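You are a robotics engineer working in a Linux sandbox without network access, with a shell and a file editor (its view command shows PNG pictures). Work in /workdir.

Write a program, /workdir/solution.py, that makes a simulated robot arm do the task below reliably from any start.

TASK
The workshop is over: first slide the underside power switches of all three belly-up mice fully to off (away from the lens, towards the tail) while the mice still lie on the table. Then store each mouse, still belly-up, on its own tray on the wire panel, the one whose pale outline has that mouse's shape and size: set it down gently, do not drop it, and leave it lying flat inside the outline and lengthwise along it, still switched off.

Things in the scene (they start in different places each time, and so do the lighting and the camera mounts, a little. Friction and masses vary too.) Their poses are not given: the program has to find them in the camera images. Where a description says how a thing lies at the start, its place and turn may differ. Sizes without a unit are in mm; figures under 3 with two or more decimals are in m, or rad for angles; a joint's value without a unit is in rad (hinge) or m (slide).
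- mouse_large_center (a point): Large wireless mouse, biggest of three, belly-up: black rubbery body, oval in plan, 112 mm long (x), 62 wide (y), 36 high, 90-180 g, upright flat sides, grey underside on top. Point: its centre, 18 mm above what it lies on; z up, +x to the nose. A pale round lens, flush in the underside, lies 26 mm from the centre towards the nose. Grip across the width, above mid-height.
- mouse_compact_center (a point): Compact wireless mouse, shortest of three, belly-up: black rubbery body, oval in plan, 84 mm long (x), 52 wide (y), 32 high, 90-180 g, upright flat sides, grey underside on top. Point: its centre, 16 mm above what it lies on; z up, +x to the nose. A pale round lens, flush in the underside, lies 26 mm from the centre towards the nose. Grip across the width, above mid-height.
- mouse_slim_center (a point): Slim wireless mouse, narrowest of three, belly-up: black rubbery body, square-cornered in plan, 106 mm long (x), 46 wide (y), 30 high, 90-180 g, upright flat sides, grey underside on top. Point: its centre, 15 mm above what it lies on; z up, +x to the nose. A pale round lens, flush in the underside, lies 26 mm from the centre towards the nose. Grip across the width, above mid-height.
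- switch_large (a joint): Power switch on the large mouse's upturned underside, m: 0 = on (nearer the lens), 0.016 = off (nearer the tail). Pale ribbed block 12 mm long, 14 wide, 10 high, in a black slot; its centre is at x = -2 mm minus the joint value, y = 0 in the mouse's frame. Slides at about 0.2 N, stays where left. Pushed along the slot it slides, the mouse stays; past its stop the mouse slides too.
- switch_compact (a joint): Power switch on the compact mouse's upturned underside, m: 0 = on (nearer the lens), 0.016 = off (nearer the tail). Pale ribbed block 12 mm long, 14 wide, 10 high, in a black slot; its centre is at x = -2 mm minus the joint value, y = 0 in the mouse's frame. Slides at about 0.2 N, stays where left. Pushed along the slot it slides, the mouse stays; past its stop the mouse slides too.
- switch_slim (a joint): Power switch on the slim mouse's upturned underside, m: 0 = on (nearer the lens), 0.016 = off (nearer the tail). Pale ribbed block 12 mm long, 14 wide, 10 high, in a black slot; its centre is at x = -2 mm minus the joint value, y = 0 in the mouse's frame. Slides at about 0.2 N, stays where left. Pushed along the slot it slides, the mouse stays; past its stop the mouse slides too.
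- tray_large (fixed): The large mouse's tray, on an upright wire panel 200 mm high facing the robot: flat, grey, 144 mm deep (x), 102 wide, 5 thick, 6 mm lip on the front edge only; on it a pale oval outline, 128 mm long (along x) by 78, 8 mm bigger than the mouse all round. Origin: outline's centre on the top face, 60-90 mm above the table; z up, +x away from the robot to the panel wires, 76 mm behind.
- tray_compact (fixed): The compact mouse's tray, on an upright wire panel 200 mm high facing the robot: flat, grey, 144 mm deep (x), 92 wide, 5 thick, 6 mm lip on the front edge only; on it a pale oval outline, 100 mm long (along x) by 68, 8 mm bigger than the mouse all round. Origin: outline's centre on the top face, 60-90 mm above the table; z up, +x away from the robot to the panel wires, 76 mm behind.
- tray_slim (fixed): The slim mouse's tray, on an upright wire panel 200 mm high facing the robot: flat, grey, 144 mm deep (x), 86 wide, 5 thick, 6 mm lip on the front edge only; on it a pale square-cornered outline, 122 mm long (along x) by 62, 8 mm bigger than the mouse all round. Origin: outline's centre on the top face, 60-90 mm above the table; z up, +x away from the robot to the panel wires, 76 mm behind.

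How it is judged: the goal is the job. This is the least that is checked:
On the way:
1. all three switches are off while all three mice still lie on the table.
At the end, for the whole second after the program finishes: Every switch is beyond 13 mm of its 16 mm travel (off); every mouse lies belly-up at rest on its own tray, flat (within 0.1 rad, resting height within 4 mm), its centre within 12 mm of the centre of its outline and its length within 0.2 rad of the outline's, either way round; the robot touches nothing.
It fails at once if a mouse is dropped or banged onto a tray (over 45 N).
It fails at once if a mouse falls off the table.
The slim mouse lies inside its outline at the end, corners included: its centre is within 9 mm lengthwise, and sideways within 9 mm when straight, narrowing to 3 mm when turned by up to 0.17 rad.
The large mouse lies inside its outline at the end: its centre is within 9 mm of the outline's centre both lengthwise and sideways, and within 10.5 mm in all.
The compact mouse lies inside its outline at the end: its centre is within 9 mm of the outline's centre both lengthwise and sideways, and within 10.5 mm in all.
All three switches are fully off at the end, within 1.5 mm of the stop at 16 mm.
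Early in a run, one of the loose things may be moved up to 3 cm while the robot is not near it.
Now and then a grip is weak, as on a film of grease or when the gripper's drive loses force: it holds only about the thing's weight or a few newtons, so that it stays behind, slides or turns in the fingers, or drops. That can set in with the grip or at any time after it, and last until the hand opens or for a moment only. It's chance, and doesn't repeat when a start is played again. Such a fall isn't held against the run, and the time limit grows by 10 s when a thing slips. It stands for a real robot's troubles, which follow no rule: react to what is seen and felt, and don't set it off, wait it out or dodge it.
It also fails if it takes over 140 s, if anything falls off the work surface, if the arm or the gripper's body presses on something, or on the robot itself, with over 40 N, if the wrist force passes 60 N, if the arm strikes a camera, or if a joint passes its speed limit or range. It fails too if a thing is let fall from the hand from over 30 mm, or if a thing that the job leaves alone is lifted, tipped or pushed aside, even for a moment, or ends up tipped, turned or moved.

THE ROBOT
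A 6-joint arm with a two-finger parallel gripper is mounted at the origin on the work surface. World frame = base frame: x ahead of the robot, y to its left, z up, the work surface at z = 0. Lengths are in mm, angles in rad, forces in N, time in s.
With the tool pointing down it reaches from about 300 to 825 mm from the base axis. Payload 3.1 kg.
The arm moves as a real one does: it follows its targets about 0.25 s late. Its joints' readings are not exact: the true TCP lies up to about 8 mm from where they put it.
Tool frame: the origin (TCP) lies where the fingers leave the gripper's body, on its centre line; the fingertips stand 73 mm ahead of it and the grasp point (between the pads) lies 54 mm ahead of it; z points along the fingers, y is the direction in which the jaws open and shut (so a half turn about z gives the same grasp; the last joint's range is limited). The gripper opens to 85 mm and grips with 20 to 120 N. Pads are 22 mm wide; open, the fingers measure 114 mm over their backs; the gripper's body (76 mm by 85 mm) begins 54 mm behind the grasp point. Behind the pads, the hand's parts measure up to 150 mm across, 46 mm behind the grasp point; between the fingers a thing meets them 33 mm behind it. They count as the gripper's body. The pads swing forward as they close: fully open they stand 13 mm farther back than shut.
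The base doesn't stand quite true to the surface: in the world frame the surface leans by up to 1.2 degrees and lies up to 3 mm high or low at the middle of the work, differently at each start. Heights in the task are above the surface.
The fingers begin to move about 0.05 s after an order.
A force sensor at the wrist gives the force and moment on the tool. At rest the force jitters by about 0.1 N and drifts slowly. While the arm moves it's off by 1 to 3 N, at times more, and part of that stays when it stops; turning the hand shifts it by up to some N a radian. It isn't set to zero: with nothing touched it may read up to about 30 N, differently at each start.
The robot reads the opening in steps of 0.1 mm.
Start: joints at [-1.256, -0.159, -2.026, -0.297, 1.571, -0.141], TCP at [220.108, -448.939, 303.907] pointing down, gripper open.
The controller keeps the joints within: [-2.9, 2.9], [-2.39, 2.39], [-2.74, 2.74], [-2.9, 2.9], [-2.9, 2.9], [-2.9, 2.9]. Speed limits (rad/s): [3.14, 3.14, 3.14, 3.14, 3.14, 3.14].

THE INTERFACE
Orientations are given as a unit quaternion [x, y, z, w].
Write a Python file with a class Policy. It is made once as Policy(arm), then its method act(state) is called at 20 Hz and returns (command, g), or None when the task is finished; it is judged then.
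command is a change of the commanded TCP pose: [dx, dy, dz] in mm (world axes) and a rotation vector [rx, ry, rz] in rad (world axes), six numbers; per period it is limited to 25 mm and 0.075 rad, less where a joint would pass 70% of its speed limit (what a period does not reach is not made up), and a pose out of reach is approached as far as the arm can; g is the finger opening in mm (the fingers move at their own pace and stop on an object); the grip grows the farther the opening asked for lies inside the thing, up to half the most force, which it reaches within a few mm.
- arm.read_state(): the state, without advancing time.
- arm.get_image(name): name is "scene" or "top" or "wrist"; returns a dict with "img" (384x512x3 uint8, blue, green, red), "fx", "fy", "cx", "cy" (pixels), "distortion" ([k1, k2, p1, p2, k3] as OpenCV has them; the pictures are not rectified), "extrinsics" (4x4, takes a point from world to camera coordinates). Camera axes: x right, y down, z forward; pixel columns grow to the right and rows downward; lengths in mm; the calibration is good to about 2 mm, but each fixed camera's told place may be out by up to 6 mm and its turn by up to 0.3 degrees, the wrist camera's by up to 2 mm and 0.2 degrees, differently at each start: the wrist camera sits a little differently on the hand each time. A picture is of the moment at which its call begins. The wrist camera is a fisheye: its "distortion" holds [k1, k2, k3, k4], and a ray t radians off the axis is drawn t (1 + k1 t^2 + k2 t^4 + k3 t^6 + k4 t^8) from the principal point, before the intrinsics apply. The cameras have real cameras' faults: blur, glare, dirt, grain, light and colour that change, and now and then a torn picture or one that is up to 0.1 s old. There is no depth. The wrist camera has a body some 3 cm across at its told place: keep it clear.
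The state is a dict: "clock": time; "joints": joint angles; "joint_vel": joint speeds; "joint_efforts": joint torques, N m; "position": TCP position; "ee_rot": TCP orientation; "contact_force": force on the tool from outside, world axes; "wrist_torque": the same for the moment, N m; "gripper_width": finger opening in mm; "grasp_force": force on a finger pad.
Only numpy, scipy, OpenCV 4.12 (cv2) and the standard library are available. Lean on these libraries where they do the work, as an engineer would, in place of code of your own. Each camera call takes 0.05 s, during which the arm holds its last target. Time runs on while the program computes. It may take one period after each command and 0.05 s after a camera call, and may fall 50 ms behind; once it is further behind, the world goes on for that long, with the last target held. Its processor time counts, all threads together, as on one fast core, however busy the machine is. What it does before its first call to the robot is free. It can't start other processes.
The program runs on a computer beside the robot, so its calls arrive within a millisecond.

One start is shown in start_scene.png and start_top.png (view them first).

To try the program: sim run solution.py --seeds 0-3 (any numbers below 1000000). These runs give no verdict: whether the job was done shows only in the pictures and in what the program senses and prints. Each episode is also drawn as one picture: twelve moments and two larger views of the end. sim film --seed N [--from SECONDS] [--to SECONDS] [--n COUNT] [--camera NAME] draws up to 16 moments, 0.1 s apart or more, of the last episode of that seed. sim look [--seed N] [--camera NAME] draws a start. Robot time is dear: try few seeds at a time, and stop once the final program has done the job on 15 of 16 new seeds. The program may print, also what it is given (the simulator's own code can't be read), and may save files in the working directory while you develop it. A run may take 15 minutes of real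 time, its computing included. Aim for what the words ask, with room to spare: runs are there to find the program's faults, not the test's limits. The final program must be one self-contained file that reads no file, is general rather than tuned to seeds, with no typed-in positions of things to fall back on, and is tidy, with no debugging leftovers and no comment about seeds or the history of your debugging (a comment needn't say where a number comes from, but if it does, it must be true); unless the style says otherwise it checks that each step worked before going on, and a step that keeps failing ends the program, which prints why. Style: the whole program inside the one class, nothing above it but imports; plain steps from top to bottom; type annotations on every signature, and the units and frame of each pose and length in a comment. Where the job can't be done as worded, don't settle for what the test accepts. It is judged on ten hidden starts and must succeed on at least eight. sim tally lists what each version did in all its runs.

View /workdir/start_scene.png

View /workdir/start_top.png

```bash
cd /workdir; ls -la; sim --help; sim run --help; sim look --help; sim film --help; python3 -c "import cv2,scipy,numpy;print(cv2.__version__,scipy.__version__,numpy.__version__)"; nproc
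```

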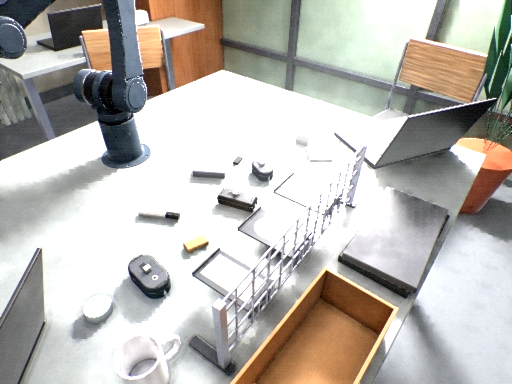

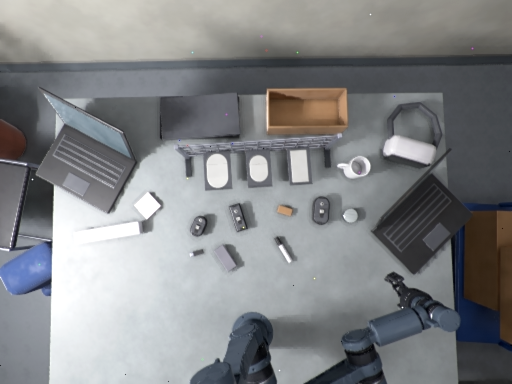

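```text
total 484
drwxr-xr-x  3 agent agent   4096 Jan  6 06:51 .
drwxr-xr-x 23 root  root    4096 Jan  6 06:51 ..
drwxr-xr-x  2 agent agent   4096 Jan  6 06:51 pics
-rw-r--r--  1 agent agent 265870 Jan  1  1970 start_scene.png
-rw-r--r--  1 agent agent 214346 Jan  1  1970 start_top.png
usage: sim [-h] {run,look,film,tally} ...

positional arguments:
  {run,look,film,tally}

options:
  -h, --help            show this help message and exit
usage: sim run [-h] [--seeds SEEDS] [--film] program

positional arguments:
  program

options:
  -h, --help     show this help message and exit
  --seeds SEEDS
  --film
usage: sim look [-h] [--seed SEED] [--camera CAMERA]

options:
  -h, --help       show this help message and exit
  --seed SEED
  --camera CAMERA
usage: sim film [-h] [--seed SEED] [--from START] [--to STOP] [--n N]
                [--camera CAMERA]

options:
  -h, --help       show this help message and exit
  --seed SEED
  --from START
  --to STOP
  --n N
  --camera CAMERA
4.12.0 1.16.1 2.3.5
4
```

```bash
cd /workdir; mkdir -p dev; cat > dev/probe.py <<'E'
import numpy as np, cv2, pickle, os, time
class Policy:
    def __init__(s, arm):
        s.arm=arm; s.n=0
    def act(s, st):
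        d={'st':st}
        for c in ('top','scene','wrist'):
            d[c]=s.arm.get_image(c)
        d['tops']=[s.arm.get_image('top')['img'] for _ in range(4)]
        np.set_printoptions(precision=4,suppress=True)
        k=len([f for f in os.listdir('/workdir/dev') if f.startswith('start_')])
        if k==0:
            print(st)
            for c in ('top','scene','wrist'): print(c,{a:b for a,b in d[c].items() if a!='img'})
        pickle.dump(d,open(f'/workdir/dev/start_{k}.pkl','wb'))
        return None
E
time sim run dev/probe.py --seeds 0-0; ls dev pics
```

```text
seed 0: ran (1.72 s, 0.07 s of it while the program computed)
  peaks (forces smoothed over 0.04 s; joint_speed as a share of its limit): {'wrist_N': 0.02, 'joint_speed': 0.0}
  printed:
    {'clock': 0.0, 'joints': array([-1.254 , -0.1585, -2.0264, -0.2891,  1.5739, -0.141 ]), 'joint_vel': array([-0.0004, -0.0008,  0.0005, -0.0009, -0.0009,  0.    ]), 'joint_efforts': array([ -0.0845, -23.3971,  27.6906,  -4.6063,  -0.0055,   0.0049]), 'position': array([ 221.0671, -447.1126,  302.1432]), 'ee_rot': array([ 0.8491, -0.5282, -0.0021, -0.0038]), 'contact_force': array([ 2.3984,  4.6147, -7.7299]), 'wrist_torque': array([ 0.1442, -0.0095,  0.0401]), 'grasp_force': 0.0, 'gripper_width': 85.36200000000001}
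    top {'fx': 310.856, 'fy': 310.81600000000003, 'cx': 251.748, 'cy': 195.22, 'distortion': array([-0.0498,  0.0519, -0.0003,  0.0008, -0.0152]), 'extrinsics': array([[  -0.0074,   -0.9999,   -0.009 ,   -3.0103],
           [  -0.9972,    0.008 ,   -0.0741,  537.5432],
           [   0.0742,    0.0084,   -0.9972, 1191.6034],
           [   0.    ,    0.    ,    0.    ,    1.    ]])}
    scene {'fx': 347.288, 'fy': 346.856, 'cx': 252.36399999999998, 'cy': 193.084, 'distortion': array([-0.0552,  0.0623, -0.0002,  0.0015, -0.0211]), 'extrinsics': array([[   0.7812,    0.6243,    0.0078, -410.6559],
           [   0.4202,   -0.5164,   -0.7462, -152.0977],
           [  -0.4618,    0.5862,   -0.6657, 1164.2257],
           [   0.    ,    0.    ,    0.    ,    1.    ]])}
    wrist {'fx': 171.144, 'fy': 171.44000000000003, 'cx': 267.636, 'cy': 191.804, 'distortion': array([-0.0184, -0.0066,  0.0014, -0.0001]), 'extrinsics': array([[ -0.897 ,  -0.4419,  -0.004 ,  -3.0476],
           [ -0.4233,   0.8567,   0.2948, 437.8667],
           [ -0.1268,   0.2662,  -0.9555, 524.5377],
           [  0.    ,   0.    ,   0.    ,   1.    ]])}
1 run
dev:
probe.py
start_0.pkl

pics:

real	0m31.090s
user	0m0.050s
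sys	0m0.007s
```

```bash
cd /workdir; time sim run dev/probe.py --seeds 1-7 | grep -v peaks; cat > dev/m.py <<'E'
import pickle,cv2,numpy as np,glob
from scipy.spatial.transform import Rotation as R
np.set_printoptions(precision=3,suppress=True)
ims=[]
for k in range(8):
    d=pickle.load(open(f'dev/start_{k}.pkl','rb'))
    ims.append(cv2.resize(d['top']['img'][100:300,110:410],None,fx=2.5,fy=2.5,interpolation=cv2.INTER_CUBIC))
    st=d['st'];T=np.eye(4);T[:3,:3]=R.from_quat(st['ee_rot']).as_matrix();T[:3,3]=st['position']
    print(np.linalg.inv(d['wrist']['extrinsics']@T)[:3].ravel(), np.linalg.inv(d['top']['extrinsics'])[:3,3],np.linalg.inv(d['scene']['extrinsics'])[:3,3])
cv2.imwrite('dev/a.png',np.vstack([np.hstack(ims[i:i+2]) for i in (0,2)]))
cv2.imwrite('dev/b.png',np.vstack([np.hstack(ims[i:i+2]) for i in (4,6)]))
cv2.imwrite('dev/w.png',cv2.resize(d['wrist']['img'],None,fx=2,fy=2))
E
python3 dev/m.py; ls dev pics
```

```text
seed 1: ran (1.65 s)
seed 2: ran (1.65 s)
seed 3: ran (1.73 s, 0.08 s of it while the program computed)
seed 4: ran (1.72 s, 0.07 s of it while the program computed)
seed 5: ran (1.65 s)
seed 6: ran (1.65 s)
seed 7: ran (1.65 s)
7 run
[ -0.     -0.958  -0.288  73.737   1.     -0.      0.      4.97   -0.
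  -0.288   0.958 -70.559] [ 447.589  -17.303 1228.106] [ 922.304 -504.611  664.768]
[ -0.     -0.958  -0.288  73.739   1.     -0.      0.      4.975  -0.
  -0.288   0.958 -70.573] [ 429.288   -0.103 1248.838] [ 927.577 -510.239  657.721]
[ -0.     -0.958  -0.288  73.734   1.     -0.      0.      4.982  -0.
  -0.288   0.958 -70.526] [ 436.685    6.53  1251.19 ] [ 939.081 -500.049  647.545]
[ -0.     -0.958  -0.288  73.756   1.     -0.      0.      4.984  -0.
  -0.288   0.958 -70.568] [ 445.434   -1.742 1254.053] [ 945.869 -479.068  654.325]
[ -0.     -0.958  -0.287  73.743   1.     -0.      0.      5.041  -0.
  -0.287   0.958 -70.739] [ 450.323    8.309 1247.899] [ 935.223 -517.908  623.204]
[ -0.     -0.958  -0.288  73.713   1.     -0.      0.      4.976  -0.
  -0.288   0.958 -70.471] [ 440.07    -2.479 1236.918] [ 928.635 -520.531  643.779]
[ -0.     -0.958  -0.288  73.732   1.     -0.      0.      4.974  -0.
  -0.288   0.958 -70.526] [ 484.48   -11.533 1243.147] [ 933.116 -505.269  655.284]
[ -0.     -0.958  -0.288  73.707   1.     -0.      0.      4.966  -0.
  -0.288   0.958 -70.474] [ 414.923  -22.475 1230.812] [ 910.425 -524.554  625.365]
dev:
a.png
b.png
m.py
probe.py
start_0.pkl
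start_1.pkl
start_2.pkl
start_3.pkl
start_4.pkl
start_5.pkl
start_6.pkl
start_7.pkl
w.png

pics:

real	1m1.426s
user	0m0.070s
sys	0m0.017s
```

View /workdir/dev/a.png

View /workdir/dev/b.png

View /workdir/dev/w.png

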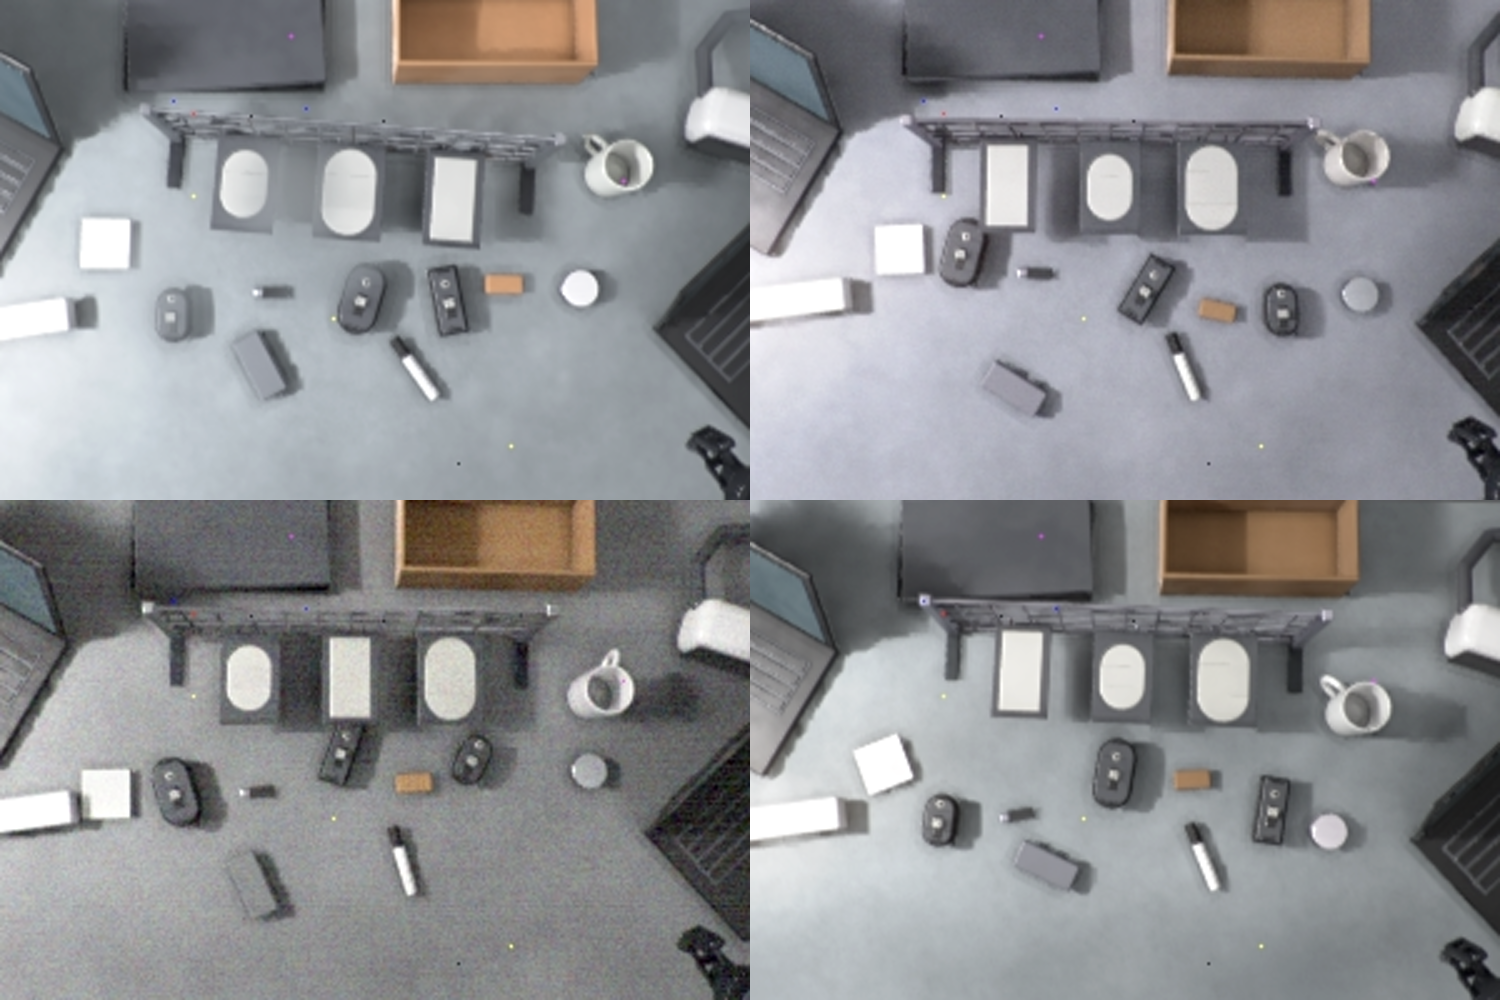

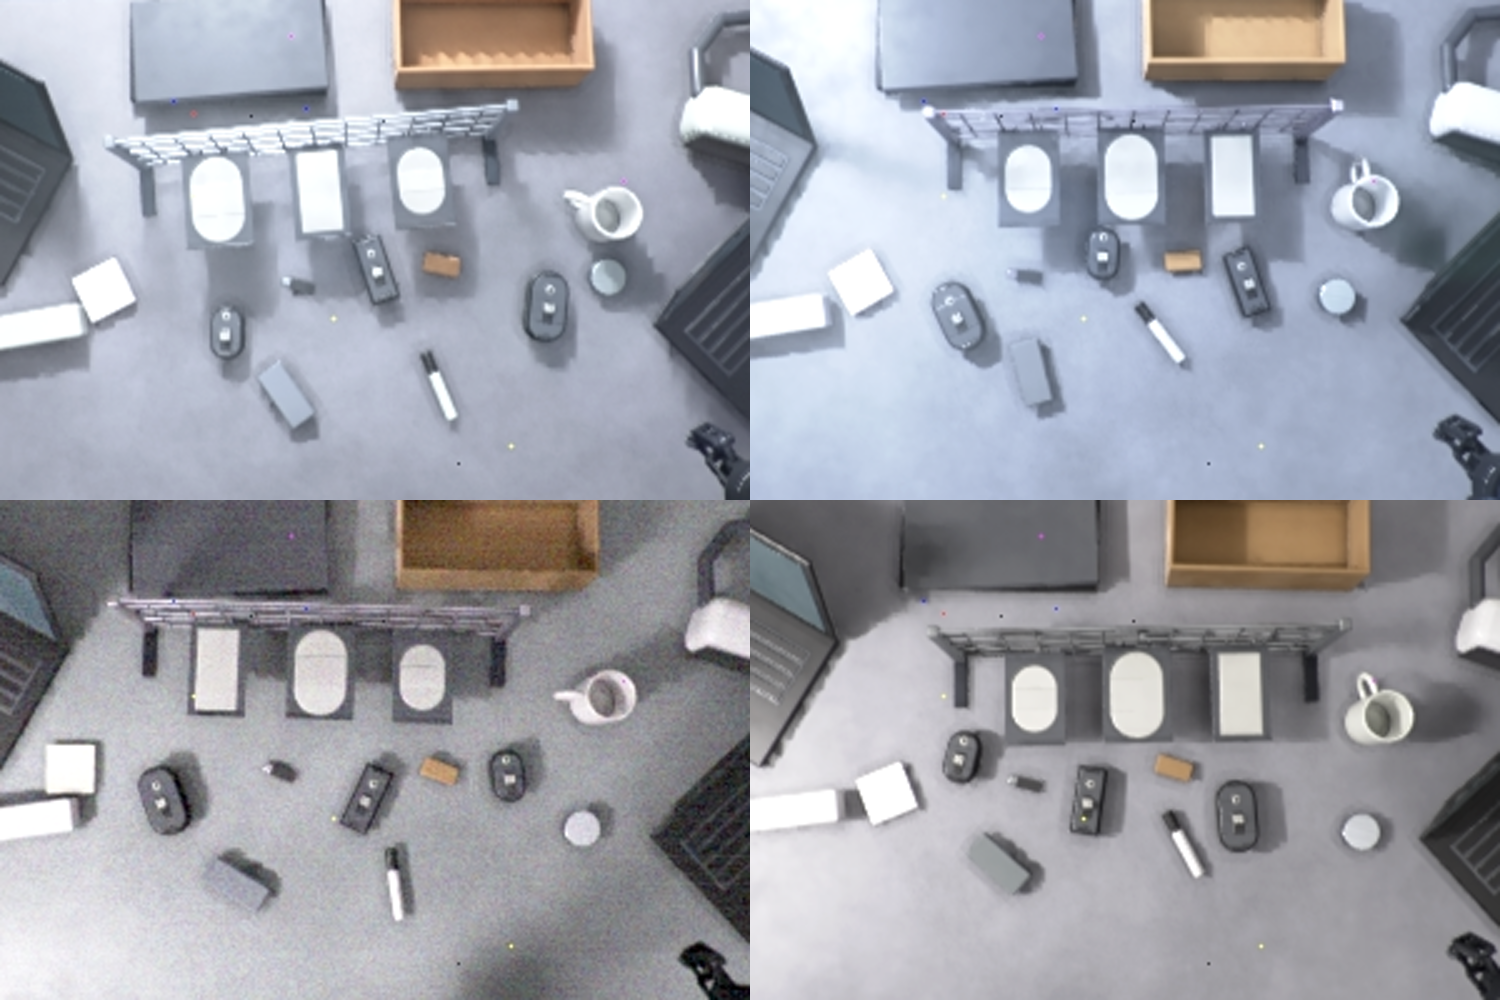

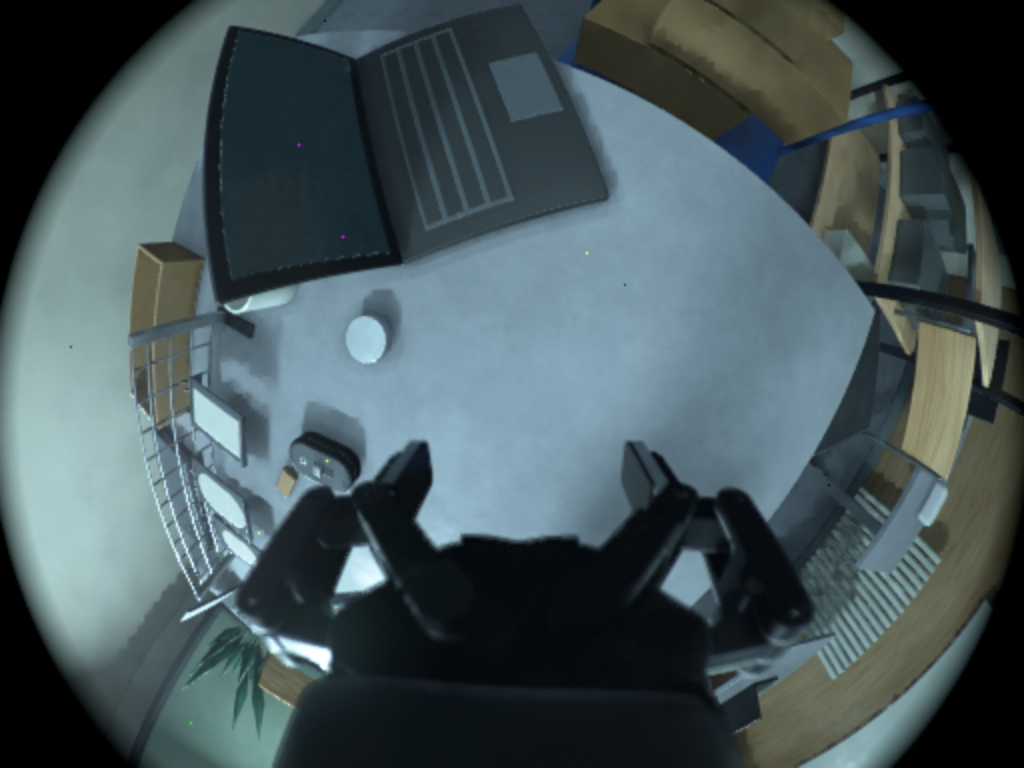

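```bash
cd /workdir; cat > dev/top.py <<'E'
import pickle,cv2,numpy as np,time
def proj(c,P):
    E=c['extrinsics'];K=np.array([[c['fx'],0,c['cx']],[0,c['fy'],c['cy']],[0,0,1]])
    q=P@E[:3,:3].T+E[:3,3]
    x,y=q[...,0]/q[...,2],q[...,1]/q[...,2];k1,k2,p1,p2,k3=c['distortion'];r=x*x+y*y;g=1+r*(k1+r*(k2+r*k3))
    return np.stack([c['fx']*(x*g+2*p1*x*y+p2*(r+2*x*x))+c['cx'],c['fy']*(y*g+p1*(r+2*y*y)+2*p2*x*y)+c['cy']],-1)
if __name__=='__main__':
  out=[]
  for k in (0,2,4):
    d=pickle.load(open(f'dev/start_{k}.pkl','rb'))
    X,Y=np.meshgrid(np.arange(800,300,-1.),np.arange(450,-450,-1.),indexing='ij')
    uv=proj(d['top'],np.stack([X,Y,X*0+35],-1)).astype('f4')
    im=cv2.remap(np.mean(d['tops'],0).astype('u1'),uv[...,0],uv[...,1],cv2.INTER_CUBIC)
    for x in range(0,500,100): cv2.putText(im,str(800-x),(0,x+10),0,.4,(0,0,255)); im[x,::10]=(0,0,255)
    for y in range(50,900,100): cv2.putText(im,str(450-y),(y,490),0,.4,(0,0,255)); im[::10,y]=(0,0,255)
    out.append(im)
  cv2.imwrite('dev/a.png',np.vstack(out))
E
python3 dev/top.py
```

View /workdir/dev/a.png

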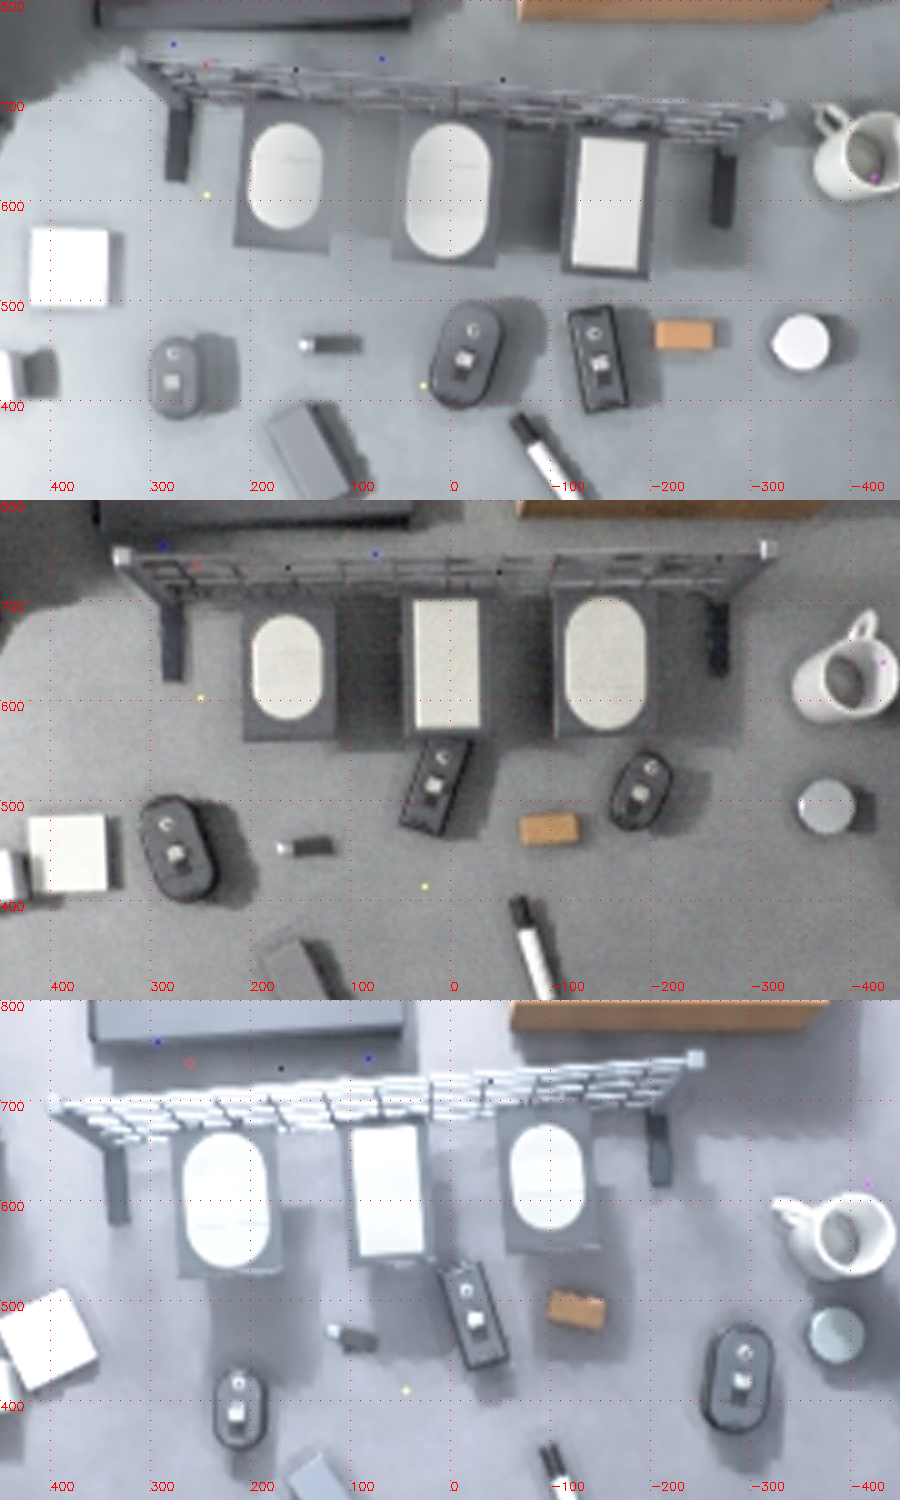

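```bash
cd /workdir; cat > dev/probe2.py <<'E'
import numpy as np, cv2, pickle, os, time
from scipy.spatial.transform import Rotation as R
class Policy:
    def __init__(s, arm):
        s.arm=arm; s.gen=None; s.log=[]; s.shots=[]; s.g=85
    def act(s, st):
        s.st=st
        if s.gen is None:
            s.p=st['position'].copy(); s.r=R.from_quat(st['ee_rot']); s.gen=s.run()
        s.log.append((st,s.p.copy(),s.r.as_quat()))
        c=next(s.gen,None)
        if c is None: pickle.dump((s.log,s.shots),open('/workdir/dev/p2.pkl','wb'))
        return c
    def move(s,g,yaw,tilt=0.29,v=300):
        r=R.from_euler('z',yaw)*R.from_euler('y',-tilt)*R.from_euler('x',np.pi)
        p=np.array(g)-r.apply([0,0,54])
        p0,r0=s.p,s.r; dr=(r*r0.inv()).as_rotvec()
        n=int(max(np.linalg.norm(p-p0)/v,np.linalg.norm(dr)/0.8,0.3)*1.5*20)
        for i in range(1,n+1):
            u=i/n;u=u*u*(3-2*u)
            pn=p0+(p-p0)*u; rn=R.from_rotvec(dr*u)*r0
            c=np.r_[pn-s.p,(rn*s.r.inv()).as_rotvec()]; s.p,s.r=pn,rn
            yield c,s.g
        for i in range(14): yield np.zeros(6),s.g
        print(round(s.st['clock'],2),'err',(s.st['position']-s.p).round(2),(R.from_quat(s.st['ee_rot'])*s.r.inv()).as_rotvec().round(4),s.st['contact_force'].round(1),s.st['joints'].round(2),s.st['gripper_width'])
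        s.shots.append((s.arm.read_state(),[s.arm.get_image('wrist') for _ in range(3)],s.arm.get_image('top'),s.arm.get_image('scene')))
    def run(s):
        yield from s.move([400,-190,260],0)
        yield from s.move([480,-190,130],0)
        s.g=0
        yield from s.move([490,-185,90],-.4)
        yield from s.move([460,15,150],-.3)
        yield from s.move([495,20,100],-.3)
        s.g=60
        yield from s.move([450,270,130],.25)
        s.g=74
        yield from s.move([450,270,80],.25)
        yield from s.move([540,165,180],0)
        s.g=52
        yield from s.move([610,165,150],0)
        yield from s.move([610,5,150],0)
        yield from s.move([610,-150,150],0)
        yield from s.move([500,0,250],0)
E
sim run dev/probe2.py --seeds 2-2; ls pics; cat > dev/m2.py <<'E'
import pickle,cv2,numpy as np
log,sh=pickle.load(open('dev/p2.pkl','rb'))
ims=[s[1][0]['img'] for s in sh]
cv2.imwrite('dev/a.png',np.vstack([np.hstack(ims[i:i+3]) for i in (0,3,6,9)]))
E
python3 dev/m2.py
```

View /workdir/dev/a.png

```text
seed 2: ran (23.2 s)
  peaks (forces smoothed over 0.04 s; joint_speed as a share of its limit): {'wrist_N': 3.2, 'joint_speed': 0.35}
  printed:
    2.8 err [-1.5  -2.15  1.99] [-0.0039 -0.0077 -0.0044] [-0.4 -1.5 -6.7] [-0.7  -0.49 -2.39 -0.56  1.76 -0.67] 84.993
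    4.5 err [-1.69 -1.81  1.74] [-0.003  -0.0073 -0.0033] [-0.4 -1.1 -6.3] [-0.58  0.11 -2.39 -1.18  1.73 -0.56] 84.993
    6.15 err [-1.26 -2.15  2.04] [-0.0064 -0.006  -0.0034] [-0.3 -1.3 -6.5] [-0.51  0.31 -2.38 -1.42  1.6  -0.11] 0.0
    8.1 err [-1.25 -2.22  1.76] [-0.0051 -0.0064 -0.0041] [ 0.  -1.7 -6.2] [-0.1  -0.1  -2.54 -1.17  1.51  0.2 ] 0.0
    9.5 err [-1.75 -2.01  1.8 ] [-0.0055 -0.0055 -0.0039] [-0.2 -1.6 -6.7] [-0.08  0.21 -2.46 -1.39  1.5   0.22] 0.0
    11.65 err [-1.31 -2.34  1.77] [-0.0017 -0.0083 -0.0048] [-0.3 -1.7 -6.6] [ 0.43  0.16 -2.37 -1.25  1.51  0.17] 60.024
    13.05 err [-1.17 -1.91  2.17] [-0.0014 -0.0086 -0.004 ] [-0.2 -1.3 -6.5] [ 0.43  0.35 -2.38 -1.44  1.51  0.17] 74.046
    14.8 err [-1.68 -1.9   1.16] [-0.0032 -0.0066 -0.0032] [-0.4 -1.5 -6.7] [ 0.19  0.12 -2.21 -1.04  1.51  0.19] 74.046
    16.2 err [-1.68 -1.84  2.05] [-0.0038 -0.0075 -0.0041] [-0.3 -1.5 -6.5] [ 0.17  0.35 -2.01 -1.09  1.52  0.16] 52.029
    17.95 err [-1.32 -1.02  1.8 ] [-0.0041 -0.0075 -0.0026] [-0.3 -1.5 -6.6] [-0.12  0.3  -2.09 -1.12  1.6  -0.11] 52.029
    19.65 err [-1.21 -0.72  1.79] [-0.0038 -0.0076 -0.0022] [-0.1 -1.6 -6.7] [-0.39  0.34 -2.02 -1.07  1.68 -0.38] 52.029
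    21.65 err [-1.18 -2.24  1.7 ] [-0.0033 -0.0075 -0.0039] [-0.4 -1.6 -6.5] [-0.17 -0.25 -2.3  -0.78  1.61 -0.16] 52.029
seed 2 drawn, picture: /workdir/pics/film_9_2.png
1 run
film_9_2.png
```

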